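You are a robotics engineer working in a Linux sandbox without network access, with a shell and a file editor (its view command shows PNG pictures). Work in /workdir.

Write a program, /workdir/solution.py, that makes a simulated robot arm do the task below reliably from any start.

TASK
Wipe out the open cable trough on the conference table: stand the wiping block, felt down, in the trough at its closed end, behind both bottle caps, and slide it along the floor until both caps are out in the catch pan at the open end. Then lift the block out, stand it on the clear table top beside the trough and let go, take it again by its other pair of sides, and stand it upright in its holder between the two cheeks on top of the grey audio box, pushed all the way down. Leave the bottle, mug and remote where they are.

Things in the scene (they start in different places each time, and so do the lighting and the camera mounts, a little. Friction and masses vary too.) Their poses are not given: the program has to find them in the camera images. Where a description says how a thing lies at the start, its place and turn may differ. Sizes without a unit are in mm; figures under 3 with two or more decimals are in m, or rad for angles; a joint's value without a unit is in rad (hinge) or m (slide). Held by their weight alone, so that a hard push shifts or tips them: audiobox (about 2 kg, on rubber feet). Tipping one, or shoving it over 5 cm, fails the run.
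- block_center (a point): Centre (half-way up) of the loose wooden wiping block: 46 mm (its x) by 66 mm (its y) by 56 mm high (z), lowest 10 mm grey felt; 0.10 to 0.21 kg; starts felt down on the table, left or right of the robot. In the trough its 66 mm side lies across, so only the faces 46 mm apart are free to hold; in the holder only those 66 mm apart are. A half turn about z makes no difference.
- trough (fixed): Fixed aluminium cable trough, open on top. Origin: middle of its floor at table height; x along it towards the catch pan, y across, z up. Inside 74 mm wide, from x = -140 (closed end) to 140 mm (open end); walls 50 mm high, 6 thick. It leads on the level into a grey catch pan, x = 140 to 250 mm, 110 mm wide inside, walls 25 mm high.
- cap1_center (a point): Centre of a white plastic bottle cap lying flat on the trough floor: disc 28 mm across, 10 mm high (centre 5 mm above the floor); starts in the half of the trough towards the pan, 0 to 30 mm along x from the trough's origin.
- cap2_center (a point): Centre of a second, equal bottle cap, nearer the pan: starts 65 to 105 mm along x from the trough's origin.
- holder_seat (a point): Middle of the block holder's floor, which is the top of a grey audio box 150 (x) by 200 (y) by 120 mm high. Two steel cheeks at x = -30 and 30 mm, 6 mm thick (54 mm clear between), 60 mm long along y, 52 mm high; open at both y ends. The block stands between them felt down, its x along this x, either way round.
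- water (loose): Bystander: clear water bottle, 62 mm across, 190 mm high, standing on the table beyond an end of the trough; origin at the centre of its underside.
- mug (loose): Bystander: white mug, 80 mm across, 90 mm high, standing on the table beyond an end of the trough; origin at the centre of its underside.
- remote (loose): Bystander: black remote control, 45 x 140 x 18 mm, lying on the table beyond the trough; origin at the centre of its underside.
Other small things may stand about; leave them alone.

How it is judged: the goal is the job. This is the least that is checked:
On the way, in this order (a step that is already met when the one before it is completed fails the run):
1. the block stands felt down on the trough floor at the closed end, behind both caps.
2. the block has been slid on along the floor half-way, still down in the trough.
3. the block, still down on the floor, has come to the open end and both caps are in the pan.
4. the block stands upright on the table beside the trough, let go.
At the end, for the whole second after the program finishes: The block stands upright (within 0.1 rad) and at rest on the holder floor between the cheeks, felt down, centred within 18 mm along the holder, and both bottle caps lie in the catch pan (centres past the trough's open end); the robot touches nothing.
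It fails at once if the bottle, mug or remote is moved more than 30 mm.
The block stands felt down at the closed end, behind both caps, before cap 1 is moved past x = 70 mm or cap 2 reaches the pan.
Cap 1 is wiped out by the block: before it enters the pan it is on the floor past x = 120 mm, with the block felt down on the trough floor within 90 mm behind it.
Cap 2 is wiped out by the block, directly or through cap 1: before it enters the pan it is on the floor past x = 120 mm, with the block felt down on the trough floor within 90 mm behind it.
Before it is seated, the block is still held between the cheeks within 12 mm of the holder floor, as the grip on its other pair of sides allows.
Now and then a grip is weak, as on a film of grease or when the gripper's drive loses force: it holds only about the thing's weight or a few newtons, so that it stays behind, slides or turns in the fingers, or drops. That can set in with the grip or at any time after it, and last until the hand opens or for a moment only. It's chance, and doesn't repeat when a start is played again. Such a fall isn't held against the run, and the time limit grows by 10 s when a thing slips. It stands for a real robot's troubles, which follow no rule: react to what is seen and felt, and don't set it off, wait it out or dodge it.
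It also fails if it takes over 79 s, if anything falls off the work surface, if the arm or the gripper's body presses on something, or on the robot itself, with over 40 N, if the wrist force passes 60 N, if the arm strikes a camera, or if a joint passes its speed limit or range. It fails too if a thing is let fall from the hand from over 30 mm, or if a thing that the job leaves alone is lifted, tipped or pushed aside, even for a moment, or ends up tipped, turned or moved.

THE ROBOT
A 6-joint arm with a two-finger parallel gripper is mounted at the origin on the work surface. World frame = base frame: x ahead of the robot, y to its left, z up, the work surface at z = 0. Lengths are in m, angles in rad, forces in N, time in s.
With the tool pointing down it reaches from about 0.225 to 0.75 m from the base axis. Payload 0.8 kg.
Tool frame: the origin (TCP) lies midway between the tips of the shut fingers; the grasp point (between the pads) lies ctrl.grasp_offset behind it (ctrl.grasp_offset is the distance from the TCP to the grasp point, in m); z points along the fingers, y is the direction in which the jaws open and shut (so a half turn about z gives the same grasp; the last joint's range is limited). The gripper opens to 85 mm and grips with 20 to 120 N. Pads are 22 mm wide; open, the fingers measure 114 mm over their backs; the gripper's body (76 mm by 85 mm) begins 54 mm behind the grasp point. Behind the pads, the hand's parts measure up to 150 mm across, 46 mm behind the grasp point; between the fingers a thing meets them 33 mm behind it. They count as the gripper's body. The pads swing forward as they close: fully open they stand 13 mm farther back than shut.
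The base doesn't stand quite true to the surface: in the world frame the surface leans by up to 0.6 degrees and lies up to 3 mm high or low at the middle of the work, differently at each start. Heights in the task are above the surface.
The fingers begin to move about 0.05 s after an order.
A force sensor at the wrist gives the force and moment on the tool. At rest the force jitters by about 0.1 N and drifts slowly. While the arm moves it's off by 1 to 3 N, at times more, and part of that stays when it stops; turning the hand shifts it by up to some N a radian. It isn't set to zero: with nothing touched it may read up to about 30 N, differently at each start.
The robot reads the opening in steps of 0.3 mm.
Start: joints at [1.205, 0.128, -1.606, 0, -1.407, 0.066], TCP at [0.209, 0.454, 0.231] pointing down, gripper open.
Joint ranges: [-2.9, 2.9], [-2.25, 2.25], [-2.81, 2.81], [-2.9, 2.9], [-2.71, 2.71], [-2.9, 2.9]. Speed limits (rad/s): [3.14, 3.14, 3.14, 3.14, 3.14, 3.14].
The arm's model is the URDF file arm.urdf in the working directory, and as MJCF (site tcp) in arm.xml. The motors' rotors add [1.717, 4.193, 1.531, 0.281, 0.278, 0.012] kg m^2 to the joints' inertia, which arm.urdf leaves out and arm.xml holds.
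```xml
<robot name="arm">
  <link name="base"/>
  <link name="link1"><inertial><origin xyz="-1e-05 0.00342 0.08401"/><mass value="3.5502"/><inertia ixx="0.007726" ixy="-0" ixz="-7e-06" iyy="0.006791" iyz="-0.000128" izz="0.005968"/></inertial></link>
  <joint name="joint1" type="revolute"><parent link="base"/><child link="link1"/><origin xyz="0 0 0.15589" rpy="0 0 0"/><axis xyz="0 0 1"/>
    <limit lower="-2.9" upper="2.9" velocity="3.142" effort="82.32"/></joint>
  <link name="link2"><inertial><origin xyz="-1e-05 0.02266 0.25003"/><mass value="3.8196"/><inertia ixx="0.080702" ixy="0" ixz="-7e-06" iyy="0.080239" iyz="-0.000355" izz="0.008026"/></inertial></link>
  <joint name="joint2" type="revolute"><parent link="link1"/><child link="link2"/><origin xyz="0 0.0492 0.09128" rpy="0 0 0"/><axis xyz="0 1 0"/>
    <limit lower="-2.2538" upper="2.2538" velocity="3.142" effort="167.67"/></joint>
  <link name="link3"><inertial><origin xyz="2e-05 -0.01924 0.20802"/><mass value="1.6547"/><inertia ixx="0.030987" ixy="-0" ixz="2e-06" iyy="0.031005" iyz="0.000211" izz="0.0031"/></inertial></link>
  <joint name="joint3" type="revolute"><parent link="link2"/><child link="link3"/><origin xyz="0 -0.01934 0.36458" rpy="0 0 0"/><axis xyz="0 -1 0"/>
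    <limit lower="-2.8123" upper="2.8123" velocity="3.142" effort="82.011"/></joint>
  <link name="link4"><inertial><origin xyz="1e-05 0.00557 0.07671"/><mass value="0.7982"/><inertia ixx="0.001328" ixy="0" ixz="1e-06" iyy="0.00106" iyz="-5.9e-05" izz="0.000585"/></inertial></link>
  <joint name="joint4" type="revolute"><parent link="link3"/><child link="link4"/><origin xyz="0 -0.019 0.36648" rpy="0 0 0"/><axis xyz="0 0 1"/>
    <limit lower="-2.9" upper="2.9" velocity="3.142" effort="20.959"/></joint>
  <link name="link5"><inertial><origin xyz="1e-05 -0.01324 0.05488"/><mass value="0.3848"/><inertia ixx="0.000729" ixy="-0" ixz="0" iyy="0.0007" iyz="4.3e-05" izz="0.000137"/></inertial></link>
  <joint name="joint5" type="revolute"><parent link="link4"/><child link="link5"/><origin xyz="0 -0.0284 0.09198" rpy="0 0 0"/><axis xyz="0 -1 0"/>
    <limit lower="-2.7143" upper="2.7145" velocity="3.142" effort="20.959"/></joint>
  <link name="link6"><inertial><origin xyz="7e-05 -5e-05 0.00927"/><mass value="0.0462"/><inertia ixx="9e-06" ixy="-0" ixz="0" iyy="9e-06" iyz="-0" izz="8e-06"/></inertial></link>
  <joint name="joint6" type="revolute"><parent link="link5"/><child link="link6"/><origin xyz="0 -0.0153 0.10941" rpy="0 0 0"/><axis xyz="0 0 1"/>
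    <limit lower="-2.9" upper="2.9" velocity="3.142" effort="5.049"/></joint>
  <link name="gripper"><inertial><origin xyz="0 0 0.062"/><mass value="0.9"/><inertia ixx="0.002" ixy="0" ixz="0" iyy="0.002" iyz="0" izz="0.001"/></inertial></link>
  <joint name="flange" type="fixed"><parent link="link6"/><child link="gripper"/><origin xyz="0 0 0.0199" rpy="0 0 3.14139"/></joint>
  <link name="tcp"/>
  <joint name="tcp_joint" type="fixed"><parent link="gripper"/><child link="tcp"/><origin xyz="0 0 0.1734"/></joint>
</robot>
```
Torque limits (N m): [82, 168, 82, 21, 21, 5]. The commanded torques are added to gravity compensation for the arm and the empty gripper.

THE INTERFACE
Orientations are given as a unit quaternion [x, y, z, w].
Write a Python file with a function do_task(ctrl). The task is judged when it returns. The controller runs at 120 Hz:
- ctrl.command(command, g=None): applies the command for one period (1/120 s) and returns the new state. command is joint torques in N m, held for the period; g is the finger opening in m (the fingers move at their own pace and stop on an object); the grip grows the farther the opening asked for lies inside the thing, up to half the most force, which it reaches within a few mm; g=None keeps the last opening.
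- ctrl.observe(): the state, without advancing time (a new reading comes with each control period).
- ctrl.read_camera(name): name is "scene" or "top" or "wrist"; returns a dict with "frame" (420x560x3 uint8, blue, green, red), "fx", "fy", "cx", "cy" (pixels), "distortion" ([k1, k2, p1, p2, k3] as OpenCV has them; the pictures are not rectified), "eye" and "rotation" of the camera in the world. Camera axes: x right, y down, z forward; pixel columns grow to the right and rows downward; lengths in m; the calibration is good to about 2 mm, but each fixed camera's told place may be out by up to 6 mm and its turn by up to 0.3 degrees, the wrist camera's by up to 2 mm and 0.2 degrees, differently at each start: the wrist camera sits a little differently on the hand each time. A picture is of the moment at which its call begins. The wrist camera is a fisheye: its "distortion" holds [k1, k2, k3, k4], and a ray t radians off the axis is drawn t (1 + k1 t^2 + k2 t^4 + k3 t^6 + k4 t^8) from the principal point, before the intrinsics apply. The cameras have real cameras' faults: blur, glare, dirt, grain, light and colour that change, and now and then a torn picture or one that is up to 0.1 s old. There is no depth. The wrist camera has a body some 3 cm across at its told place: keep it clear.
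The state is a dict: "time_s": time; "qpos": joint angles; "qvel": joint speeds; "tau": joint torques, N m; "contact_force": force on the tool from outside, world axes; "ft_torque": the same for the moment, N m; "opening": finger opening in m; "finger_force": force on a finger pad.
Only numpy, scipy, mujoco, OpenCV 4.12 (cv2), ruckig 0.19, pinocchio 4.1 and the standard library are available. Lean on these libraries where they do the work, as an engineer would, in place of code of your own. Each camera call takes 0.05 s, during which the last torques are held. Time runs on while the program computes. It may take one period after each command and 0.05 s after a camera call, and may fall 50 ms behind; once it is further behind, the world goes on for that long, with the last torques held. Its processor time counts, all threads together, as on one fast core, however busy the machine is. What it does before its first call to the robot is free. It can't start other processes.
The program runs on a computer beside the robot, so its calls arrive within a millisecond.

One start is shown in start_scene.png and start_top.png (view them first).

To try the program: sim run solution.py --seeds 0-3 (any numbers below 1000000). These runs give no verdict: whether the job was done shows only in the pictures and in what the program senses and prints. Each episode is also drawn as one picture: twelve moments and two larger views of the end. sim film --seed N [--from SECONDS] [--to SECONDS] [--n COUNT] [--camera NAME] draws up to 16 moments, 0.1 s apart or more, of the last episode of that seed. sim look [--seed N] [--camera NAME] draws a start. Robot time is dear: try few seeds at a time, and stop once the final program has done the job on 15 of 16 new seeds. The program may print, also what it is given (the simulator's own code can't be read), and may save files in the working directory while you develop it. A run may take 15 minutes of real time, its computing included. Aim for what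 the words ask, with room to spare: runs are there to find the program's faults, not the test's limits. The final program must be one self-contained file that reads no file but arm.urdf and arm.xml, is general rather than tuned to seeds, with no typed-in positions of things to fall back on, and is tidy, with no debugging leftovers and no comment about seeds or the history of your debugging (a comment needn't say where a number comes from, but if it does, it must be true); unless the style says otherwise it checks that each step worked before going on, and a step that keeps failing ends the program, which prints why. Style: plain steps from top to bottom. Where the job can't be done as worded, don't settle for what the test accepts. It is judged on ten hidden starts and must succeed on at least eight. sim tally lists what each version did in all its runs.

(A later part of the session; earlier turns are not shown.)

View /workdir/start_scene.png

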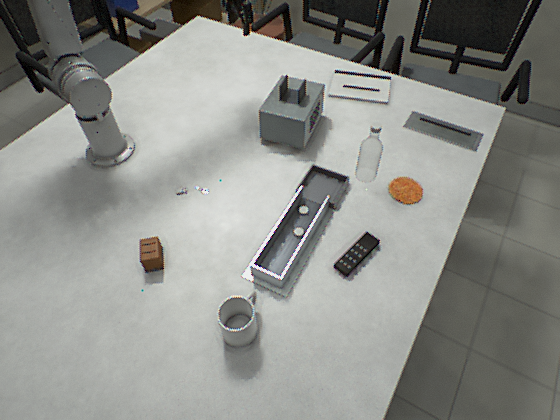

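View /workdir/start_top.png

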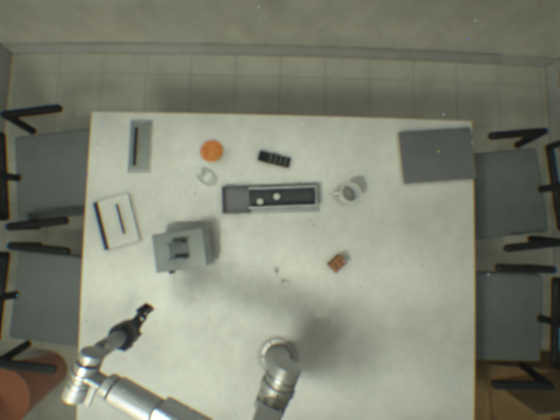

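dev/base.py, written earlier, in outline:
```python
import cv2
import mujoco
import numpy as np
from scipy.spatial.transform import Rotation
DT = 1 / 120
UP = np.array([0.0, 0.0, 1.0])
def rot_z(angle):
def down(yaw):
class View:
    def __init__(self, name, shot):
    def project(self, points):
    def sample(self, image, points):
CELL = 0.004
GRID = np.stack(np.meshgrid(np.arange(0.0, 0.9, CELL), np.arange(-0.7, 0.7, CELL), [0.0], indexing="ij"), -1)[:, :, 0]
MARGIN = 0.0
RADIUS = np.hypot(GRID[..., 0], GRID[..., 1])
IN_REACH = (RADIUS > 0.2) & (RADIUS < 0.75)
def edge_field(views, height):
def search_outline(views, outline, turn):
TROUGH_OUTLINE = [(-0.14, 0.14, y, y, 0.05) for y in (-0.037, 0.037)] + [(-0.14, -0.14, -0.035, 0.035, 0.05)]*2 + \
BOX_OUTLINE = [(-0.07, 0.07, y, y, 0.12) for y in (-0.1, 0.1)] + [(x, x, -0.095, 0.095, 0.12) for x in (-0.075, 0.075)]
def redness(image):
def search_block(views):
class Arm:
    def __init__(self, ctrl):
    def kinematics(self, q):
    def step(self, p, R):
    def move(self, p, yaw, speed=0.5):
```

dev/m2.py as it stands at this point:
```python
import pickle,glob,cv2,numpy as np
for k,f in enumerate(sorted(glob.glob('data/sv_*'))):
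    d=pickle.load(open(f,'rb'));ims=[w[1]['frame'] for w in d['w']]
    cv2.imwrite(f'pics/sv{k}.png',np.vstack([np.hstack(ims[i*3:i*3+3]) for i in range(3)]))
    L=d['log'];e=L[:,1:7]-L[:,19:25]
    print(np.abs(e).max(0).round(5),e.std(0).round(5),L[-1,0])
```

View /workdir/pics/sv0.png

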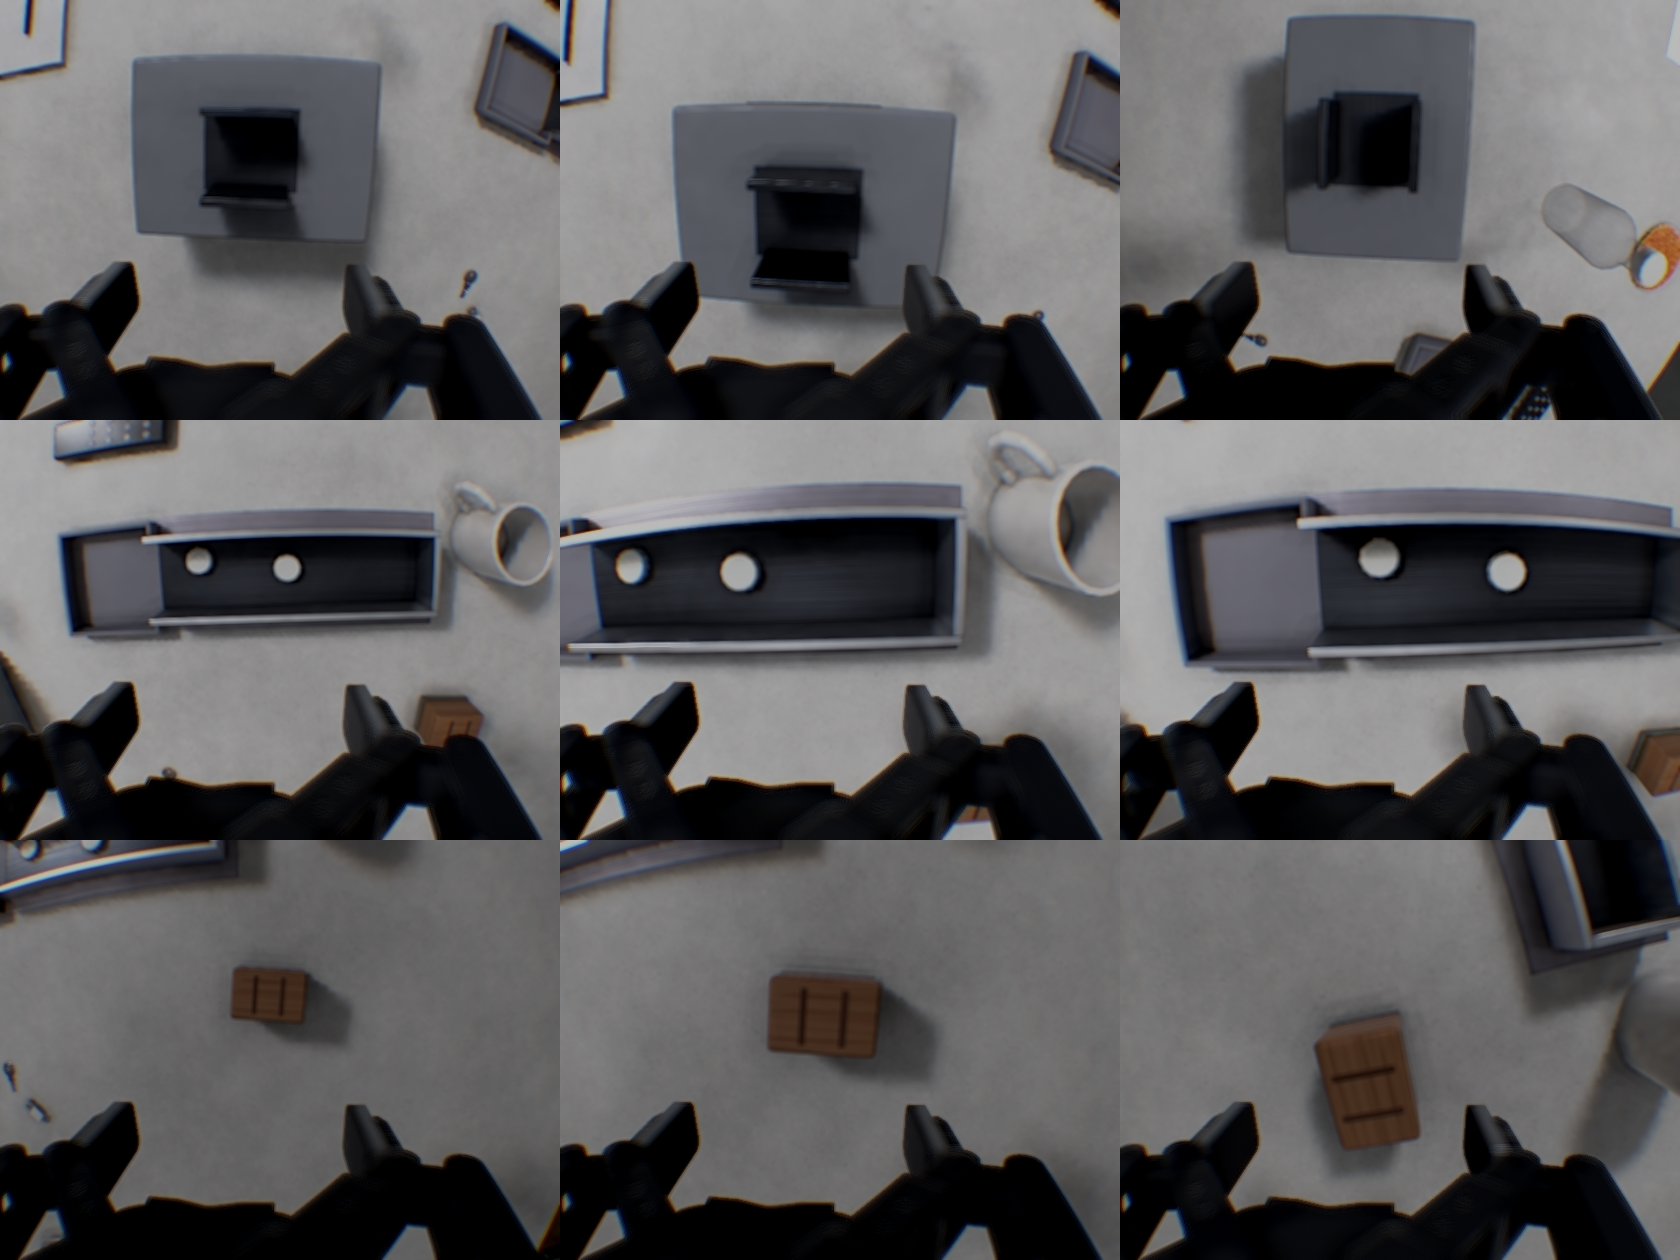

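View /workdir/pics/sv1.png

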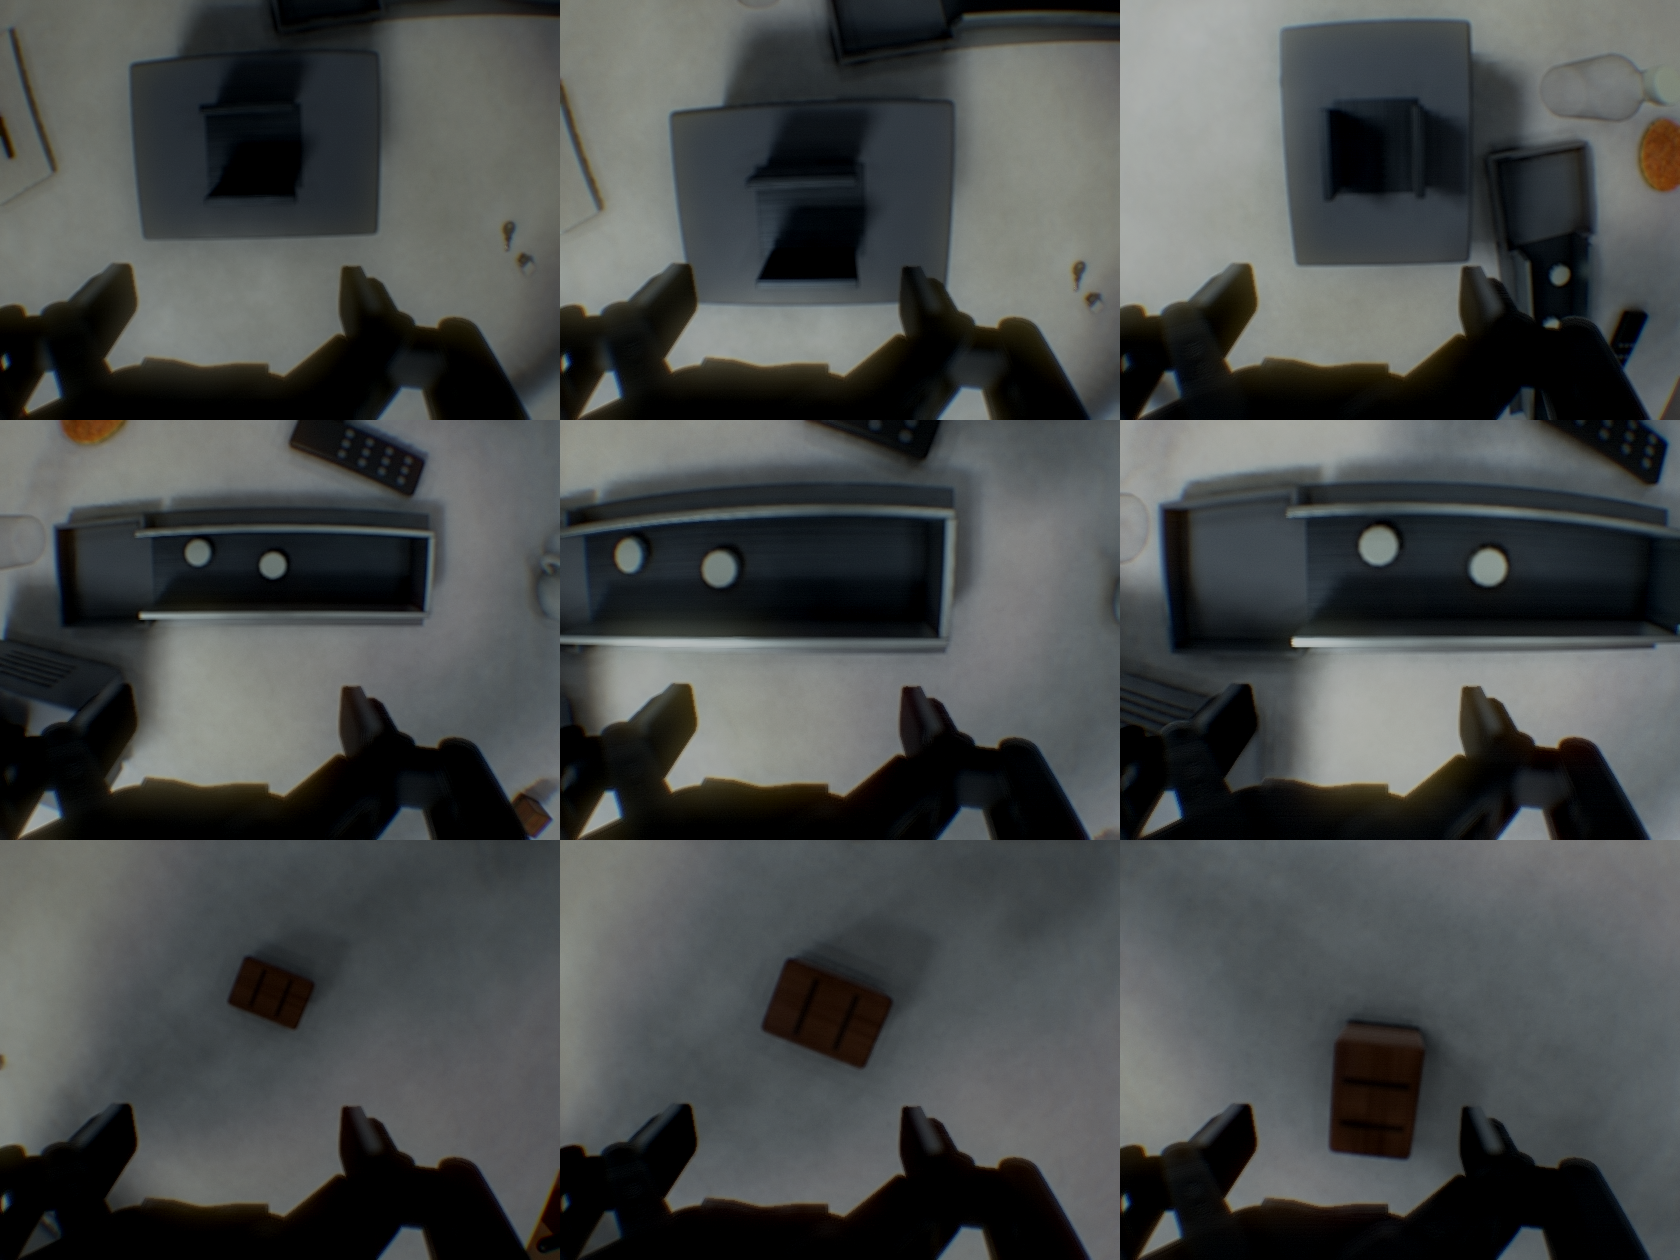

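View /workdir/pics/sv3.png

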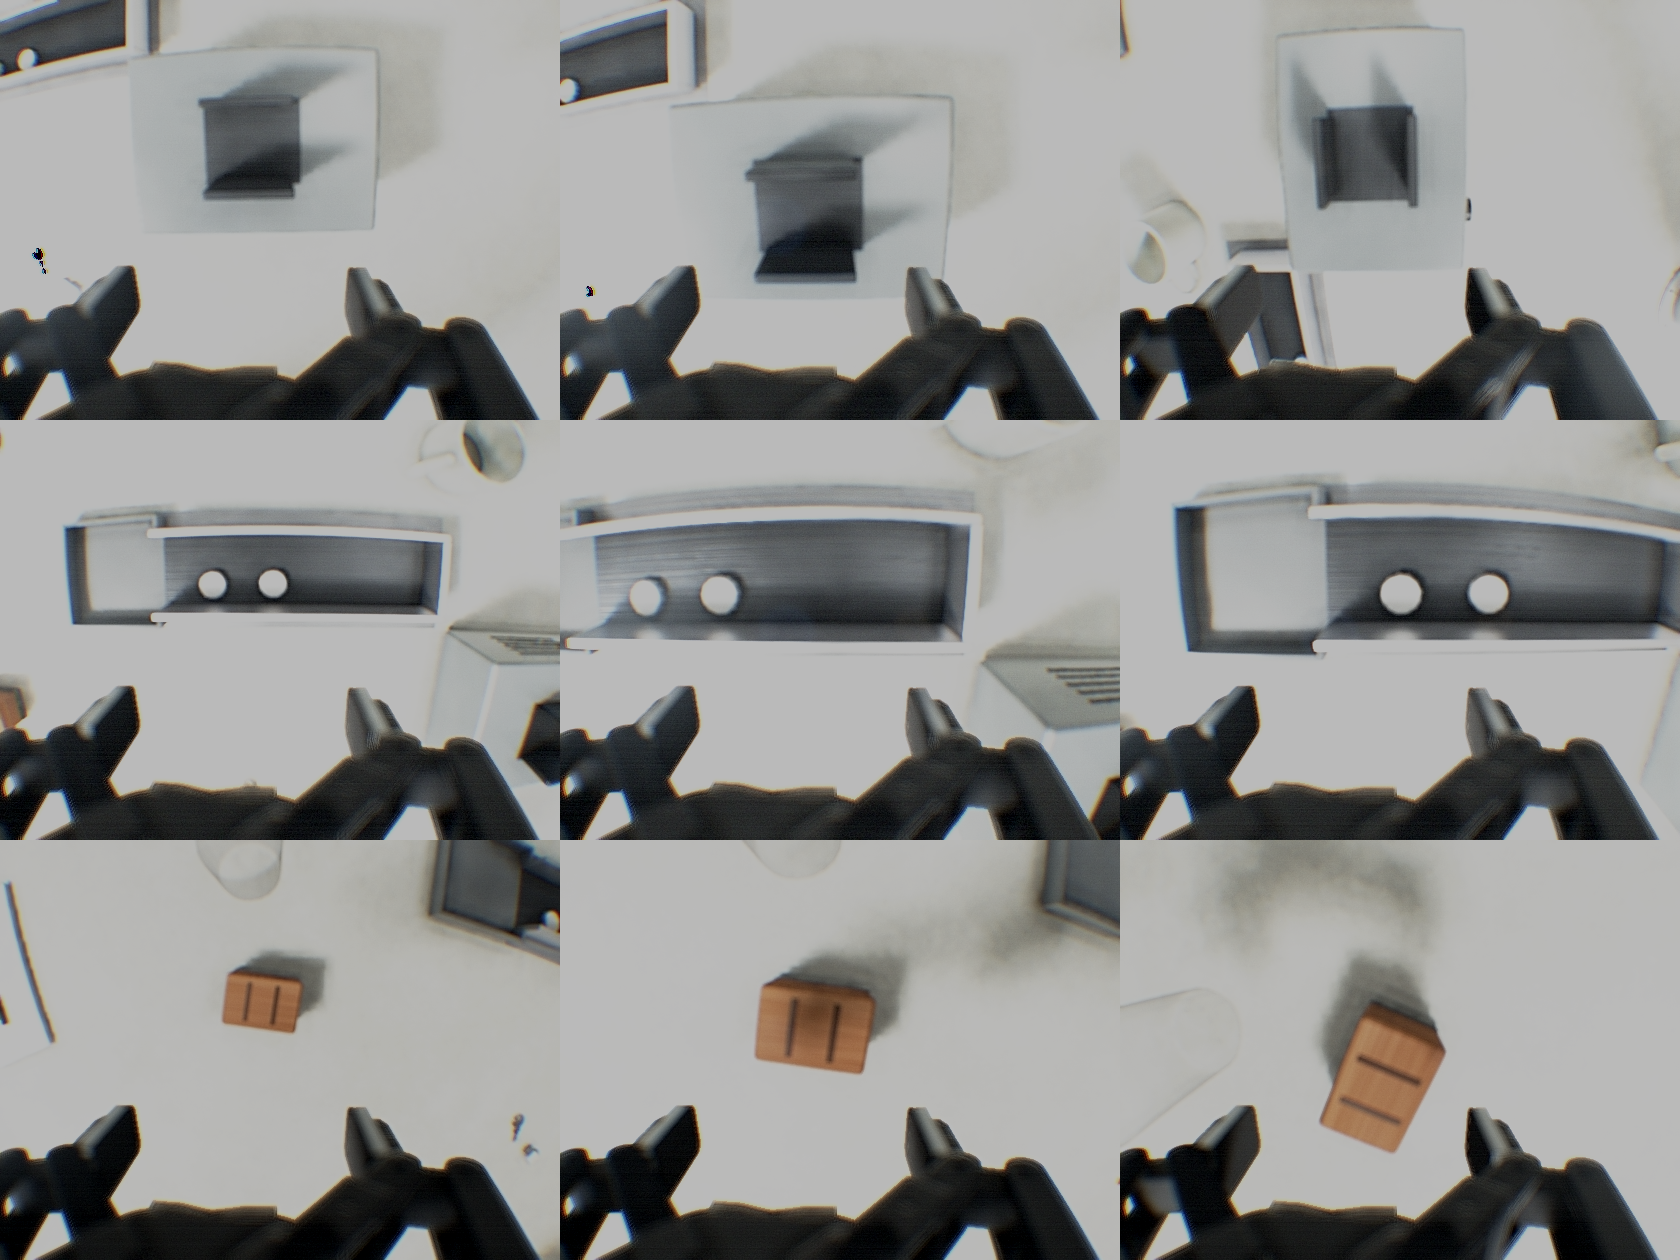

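```bash
cd /workdir; cat > dev/t2.py <<'E'
import pickle,glob,numpy as np,mujoco,cv2
np.set_printoptions(precision=3,suppress=True,linewidth=150)
m=mujoco.MjModel.from_xml_path('arm.xml');m.opt.gravity[:]=0;d=mujoco.MjData(m)
def plot(series,fn):
    H=160;im=np.full((H*len(series),1500,3),255,np.uint8)
    for k,(name,t,Y) in enumerate(series):
        lo,hi=Y.min(),Y.max()+1e-9
        for j,y in enumerate(Y.T):
            cv2.polylines(im,[np.c_[(t-t[0])/(t[-1]-t[0])*1499,k*H+H-5-(y-lo)/(hi-lo)*(H-10)].astype(np.int32)],False,[(0,0,255),(0,160,0),(255,0,0)][j%3])
        cv2.putText(im,f'{name} {lo:.4g}..{hi:.4g}',(5,k*H+15),0,.5,(0,0,0))
    cv2.imwrite(fn,im)
for f in sorted(glob.glob('data/sv_*')):
    L=pickle.load(open(f,'rb'))['log'];q=L[:,19:25];v=L[:,25:31];tau=L[:,31:37]
    a=np.gradient(v,L[:,0],axis=0);r=[]
    for i in range(len(L)):
        d.qpos[:]=q[i];d.qvel[:]=v[i];d.qacc[:]=a[i];mujoco.mj_inverse(m,d);r.append(tau[i]-d.qfrc_inverse)
    r=np.array(r);o=[]
    for j in range(6):
        k=np.abs(v[:,j])>0.02
        if k.sum()<10:o.append([0,0,0]);continue
        o.append(np.linalg.lstsq(np.c_[np.sign(v[k,j]),v[k,j],np.ones(k.sum())],r[k,j],rcond=None)[0])
    print(np.array(o).T)
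t=L[:,0]
plot([('res123',t,r[:,:3]),('res456',t,r[:,3:]),('v',t,v[:,:3]),('e',t,(L[:,1:7]-q)[:,:3]),('e',t,(L[:,1:7]-q)[:,3:]),('F',t,L[:,37:40]-L[0,37:40]),('T',t,L[:,40:43]-L[0,40:43])],'pics/plot.png')
E
python dev/t2.py
```

View /workdir/pics/plot.png

```text
[[ 1.194  2.289  1.225  0.     0.315  0.063]
 [ 0.662  0.73   0.575  0.     0.149  0.105]
 [-0.014  0.103  0.035  0.    -0.005 -0.   ]]
[[ 1.171  2.152  1.17   0.     0.314  0.063]
 [ 0.73   1.769  0.909  0.     0.149  0.105]
 [-0.01   0.077  0.047  0.    -0.005 -0.   ]]
[[ 1.171  2.162  1.196  0.     0.313  0.063]
 [ 0.787  1.699  0.86   0.     0.156  0.106]
 [-0.007  0.078  0.034  0.    -0.005  0.   ]]
[[ 1.167  2.172  1.189  0.     0.313  0.063]
 [ 0.79   1.564  0.865  0.     0.157  0.106]
 [-0.008  0.097  0.039  0.    -0.006 -0.   ]]
```

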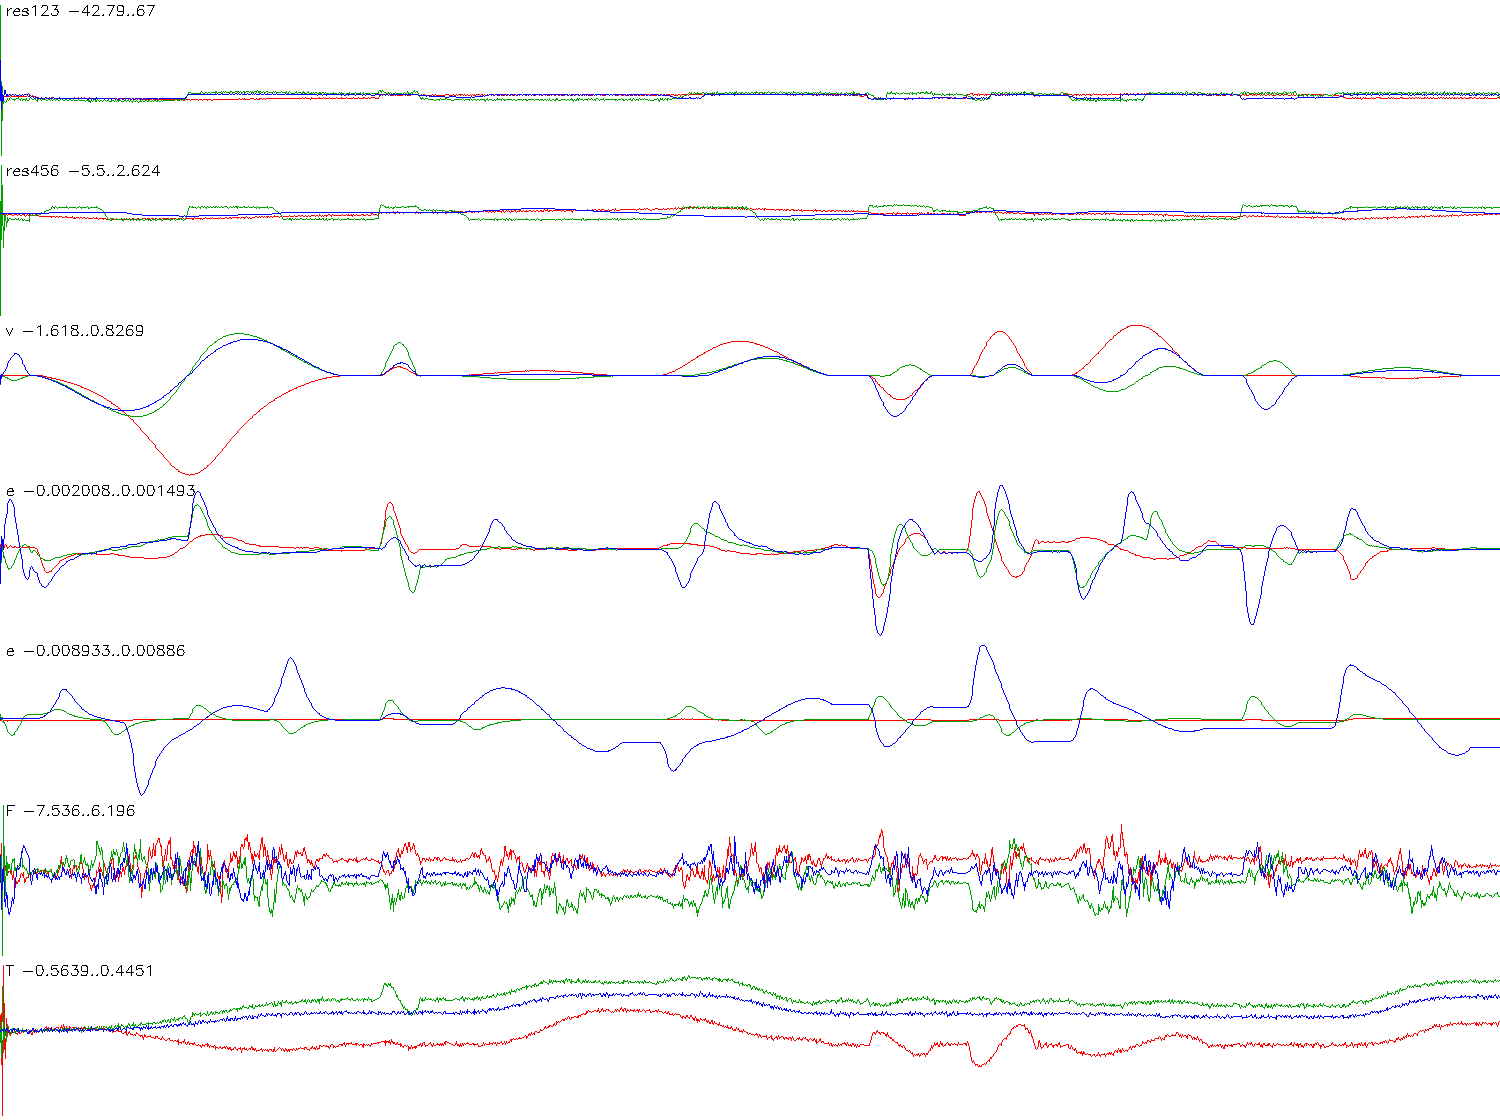

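```bash
cd /workdir; cat > dev/fit.py <<'E'
from base import *
import itertools

def edge(a, b, normal, signed):
    """Rows of (start, end, normal, signed) for 12 mm pieces of an edge"""
    a, b = np.array(a, float), np.array(b, float)
    knots = np.linspace(a, b, max(2, round(np.linalg.norm(b - a) / 0.015)) + 1)
    return [(p, q, np.array(normal, float), signed) for p, q in zip(knots[:-1], knots[1:])]

TROUGH_EDGES = []
for s in (-1, 1):
    TROUGH_EDGES += edge((-0.135, s * 0.037, 0.05), (0.135, s * 0.037, 0.05), (0, s, 0), True)
    TROUGH_EDGES += edge((-0.135, s * 0.043, 0.05), (0.135, s * 0.043, 0.05), (0, -s, 0), True)
TROUGH_EDGES += 2*edge((-0.14, -0.033, 0.05), (-0.14, 0.033, 0.05), (-1, 0, 0), True)
TROUGH_EDGES += edge((-0.146, -0.033, 0.05), (-0.146, 0.033, 0.05), (1, 0, 0), True)
TROUGH_EDGES += edge((0.14, -0.025, 0.0), (0.14, 0.025, 0.0), (1, 0, 0), True)
BOX_EDGES = []
for s in (-1, 1):
    BOX_EDGES += edge((s * 0.075, -0.092, 0.12), (s * 0.075, 0.092, 0.12), (s, 0, 0), False)
    BOX_EDGES += edge((-0.068, s * 0.1, 0.12), (0.068, s * 0.1, 0.12), (0, s, 0), False)
    BOX_EDGES += edge((s * 0.033, -0.028, 0.172), (s * 0.033, 0.028, 0.172), (s, 0, 0), False)

def box_silhouette(lo, hi, eye):
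    """eye in the box frame"""
    corner = np.array([lo, hi])
    edges = []
    for i, j, k in ((0, 1, 2), (1, 2, 0), (2, 0, 1)):
        for a, b in itertools.product((0, 1), repeat=2):
            sees_i = (eye[i] - corner[a, i]) * (2 * a - 1) > 0
            sees_j = (eye[j] - corner[b, j]) * (2 * b - 1) > 0
            if sees_i != sees_j:
                ends = corner.copy()
                ends[:, i], ends[:, j] = corner[a, i], corner[b, j]
                ends[:, k] += (0.003, -0.003)
                edges += edge(*ends, corner.mean(0) - ends.mean(0), True)
    return edges

SPAN = 30
def profiles(view, image, edges, p, R, axes):
    a, b, n = (np.array([e[i] for e in edges]) @ R.T for i in range(3))
    signed = np.array([e[3] for e in edges])
    mid = (a + b) / 2
    pa, pb, pm = view.project(a + p), view.project(b + p), view.project(mid + p)
    t = pb - pa
    length = np.linalg.norm(t, axis=1, keepdims=True)
    normal = t[:, ::-1] * [1, -1] / length
    normal *= np.sign(np.sum(normal * (view.project(mid + p + 1e-3 * n) - pm), 1, keepdims=True))
    px = (pm[:, None, None] + np.linspace(-0.45, 0.45, 8)[:, None, None] * t[:, None, None] + np.arange(-SPAN, SPAN + 1)[:, None] * normal[:, None, None])
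    value = cv2.remap(image, px.reshape(len(edges), -1, 2).astype(np.float32), None, cv2.INTER_LINEAR, borderMode=cv2.BORDER_REPLICATE).reshape(px.shape[:3]).mean(1)
    slope = np.gradient(value, axis=1)
    slope = np.where(signed[:, None], np.maximum(slope,0), np.abs(slope))
    J = np.stack([np.sum(normal * (view.project(p + mid + 1e-4 * (move + np.cross(turn, mid))) - pm), 1) / 1e-4 for move, turn in axes], 1)
    ok = (pm > 4).all(1) & (pm < [556, 416]).all(1) & (length[:,0] > 3)
    return slope[ok], J[ok], pm[ok], normal[ok]

X, Y, Z, O = *np.eye(3), np.zeros(3)
PLANAR = [(X, O), (Y, O), (Z, O), (O, Z)]
def fit(views, images, edges_of, p, R, axes, ranges, floor, z0=None):
    ranges = np.array(ranges)
    grid = np.array(list(itertools.product(*[np.linspace(-1, 1, 9 if r>0.0041 else 5) for r in ranges])), np.float32)
    for scale in (1, 0.35, 0.12):
        parts = [profiles(v, im, edges_of((v.eye - p) @ R), p, R, axes) for v, im in zip(views, images)]
        slope, J = np.vstack([x[0] for x in parts]), np.vstack([x[1] for x in parts])
        slope = slope / (slope.max(1, keepdims=True) + floor)
        table = cv2.resize(cv2.GaussianBlur(slope, (9, 1), 0.5 + 1.0 * scale), None, fx=5, fy=1, interpolation=cv2.INTER_CUBIC)
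        steps = grid * ranges * scale
        index = np.clip(np.rint((steps @ J.T + SPAN) * 5 + 2).astype(int), 0, table.shape[1] - 1)
        score = table[np.arange(len(J)), index].mean(1)
        best = steps[np.argmax(score)]
        move, turn = np.tensordot(best, np.array(axes), 1)
        p, R = p + move, Rotation.from_rotvec(turn).as_matrix() @ R
    return p, R, score.max()

def grey(view):
    return np.sqrt(cv2.GaussianBlur(view.image.mean(2), (0, 0), 0.8)/view.image.mean())
def wood(view):
    b, g, r = cv2.split(cv2.GaussianBlur(view.image, (0, 0), 1.0))
    return r-b
def draw(view,edges,p,R,im=None,S=2):
    if im is None: im=cv2.resize(np.clip((view.image/view.image.max())**0.6*255,0,255).astype(np.uint8),None,fx=S,fy=S,interpolation=cv2.INTER_CUBIC)
    for a,b,_,_ in edges:
        u=(view.project(np.array([a,a*.6+b*.4])@R.T+p)+.5)*S-.5
        cv2.line(im,tuple(np.rint(u[0]*16).astype(int)),tuple(np.rint(u[1]*16).astype(int)),(0,255,0),1,cv2.LINE_AA,4)
    return im
E
cat > dev/t3.py <<'E'
import sys,pickle,glob,time;sys.path.insert(0,'dev')
from fit import *
np.set_printoptions(precision=1,suppress=True)
blk=lambda eye: box_silhouette((-.023,-.033,.01),(.023,.033,.056),eye)
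for k,f in enumerate(sorted(glob.glob('data/sv_*'))):
    d=pickle.load(open(f,'rb'));ims=[];print(k)
    for tag,shot,st in d['w']:
        v=View('wrist',shot);t=time.process_time()
        if tag=='block':
            c=[fit([v],[redness(v.image)],blk,d['bl'],rot_z(y),PLANAR,[.016,.016,.004,.3],0.02) for y in np.arange(0,3.14,.52)]
            p,R,s=max(c,key=lambda x:x[2]);e=blk((v.eye-p)@R)
            p,R,s=fit([v],[redness(v.image)],blk,p,R,PLANAR,[.005,.005,.008,.05],0.02)
            p2,R2,s2=fit([v],[wood(v)],blk,p,R,PLANAR,[.005,.005,.008,.05],2)
            print('     r-b',p2*1000,round(s2,2))
        else:
            e=TROUGH_EDGES if tag=='trough' else BOX_EDGES;c=d['tr'] if tag=='trough' else d['bx']
            p,R,s=fit([v],[grey(v)],lambda eye:e,np.r_[c[:2],0],rot_z(c[2]),PLANAR,[.012,.012,.004,.05],0.01)
            p,R,s=fit([v],[grey(v)],lambda eye:e,p,R,PLANAR,[.005,.005,.008,.02],0.01)
        print(tag,p*1000,round(np.degrees(np.arctan2(R[1,0],R[0,0])),2),round(s,2),round(time.process_time()-t,2))
        ims.append(draw(v,e,p,R)[:640,160:900])
    cv2.imwrite(f'pics/sv{k}.png',np.vstack([np.hstack(ims[i*3:i*3+3]) for i in range(3)]))
E
python dev/t3.py
```

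View /workdir/pics/sv0.png

```text
0
box [442.8 335.8  -3.8] 15.89 0.63 0.14
box [443.6 336.3  -3.4] 15.95 0.54 0.14
box [443.7 334.8  -4.2] 15.62 0.68 0.13
trough [ 626.9 -145.9   -4.3] 91.55 0.77 0.18
trough [ 627.7 -145.4   -3. ] 91.35 0.74 0.16
trough [ 627.5 -144.9   -4.1] 91.65 0.8 0.16
     r-b [ 450.9 -338.6  -16.6] 0.73
block [ 450.6 -339.2  -16.5] -4.61 0.79 0.29
     r-b [ 450.9 -338.9  -13.2] 0.7
block [ 451.  -339.2  -13.9] -4.37 0.73 0.14
     r-b [ 452.6 -342.9  -12.4] 0.72
block [ 452.8 -342.5  -11.3] 175.2 0.74 0.09
1
box [487.  335.   -1.3] 178.57 0.71 0.06
box [487.  335.2  -0.7] 178.58 0.62 0.13
box [487.3 331.3  -0.4] 178.6 0.69 0.13
trough [697.2  66.7  -1. ] 99.0 0.81 0.17
trough [697.2  67.1  -0.7] 99.0 0.8 0.17
trough [697.4  67.4  -1.8] 98.87 0.78 0.16
     r-b [ 381.  -396.5  -14.7] 0.69
block [ 381.2 -396.6  -17.6] 157.78 0.79 0.3
     r-b [ 381.9 -396.6   -8.5] 0.66
block [ 381.5 -396.6  -12.2] -21.92 0.71 0.11
     r-b [ 383.2 -402.5   -5.4] 0.69
block [ 383.  -402.8   -7.6] -21.92 0.78 0.1
2
box [ 431.1 -338.5   -4.9] 4.34 0.74 0.07
box [ 431.9 -338.1   -4. ] 4.52 0.67 0.14
box [ 433.  -335.2   -4.9] 4.34 0.69 0.14
trough [639.5  -9.8  -3.5] 81.97 0.79 0.18
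trough [639.7  -9.7  -3.5] 82.0 0.65 0.18
trough [638.1 -19.5  -2.2] 81.97 0.69 0.15
     r-b [424.2 387.5 -15. ] 0.77
block [424.8 386.9 -11.4] 157.44 0.79 0.33
     r-b [424.6 387.7  -9.9] 0.74
block [424.5 387.2 -10. ] 157.58 0.77 0.12
     r-b [428.1 393.8  -9.5] 0.74
block [428.2 393.8 -10. ] 157.96 0.76 0.1
3
box [ 439.  -322.7   -5.6] 168.7 0.48 0.07
box [ 437.1 -323.4   -5.2] 169.36 0.36 0.14
box [ 442.7 -321.1   -5. ] 168.78 0.48 0.12
trough [621.6 -82.4   2. ] 80.53 0.46 0.16
trough [621.6 -82.7   2.9] 80.47 0.45 0.17
trough [620.9 -83.8   1.1] 80.53 0.54 0.16
     r-b [512.9 347.5  -8. ] 0.84
block [514.3 346.8  -6.1] -9.2 0.81 0.34
     r-b [513.3 347.1  -5.3] 0.78
block [513.4 346.8  -6.1] 172.14 0.74 0.11
     r-b [516.9 351.7  -3.1] 0.78
block [517.1 351.7  -3.1] -8.42 0.72 0.1
```

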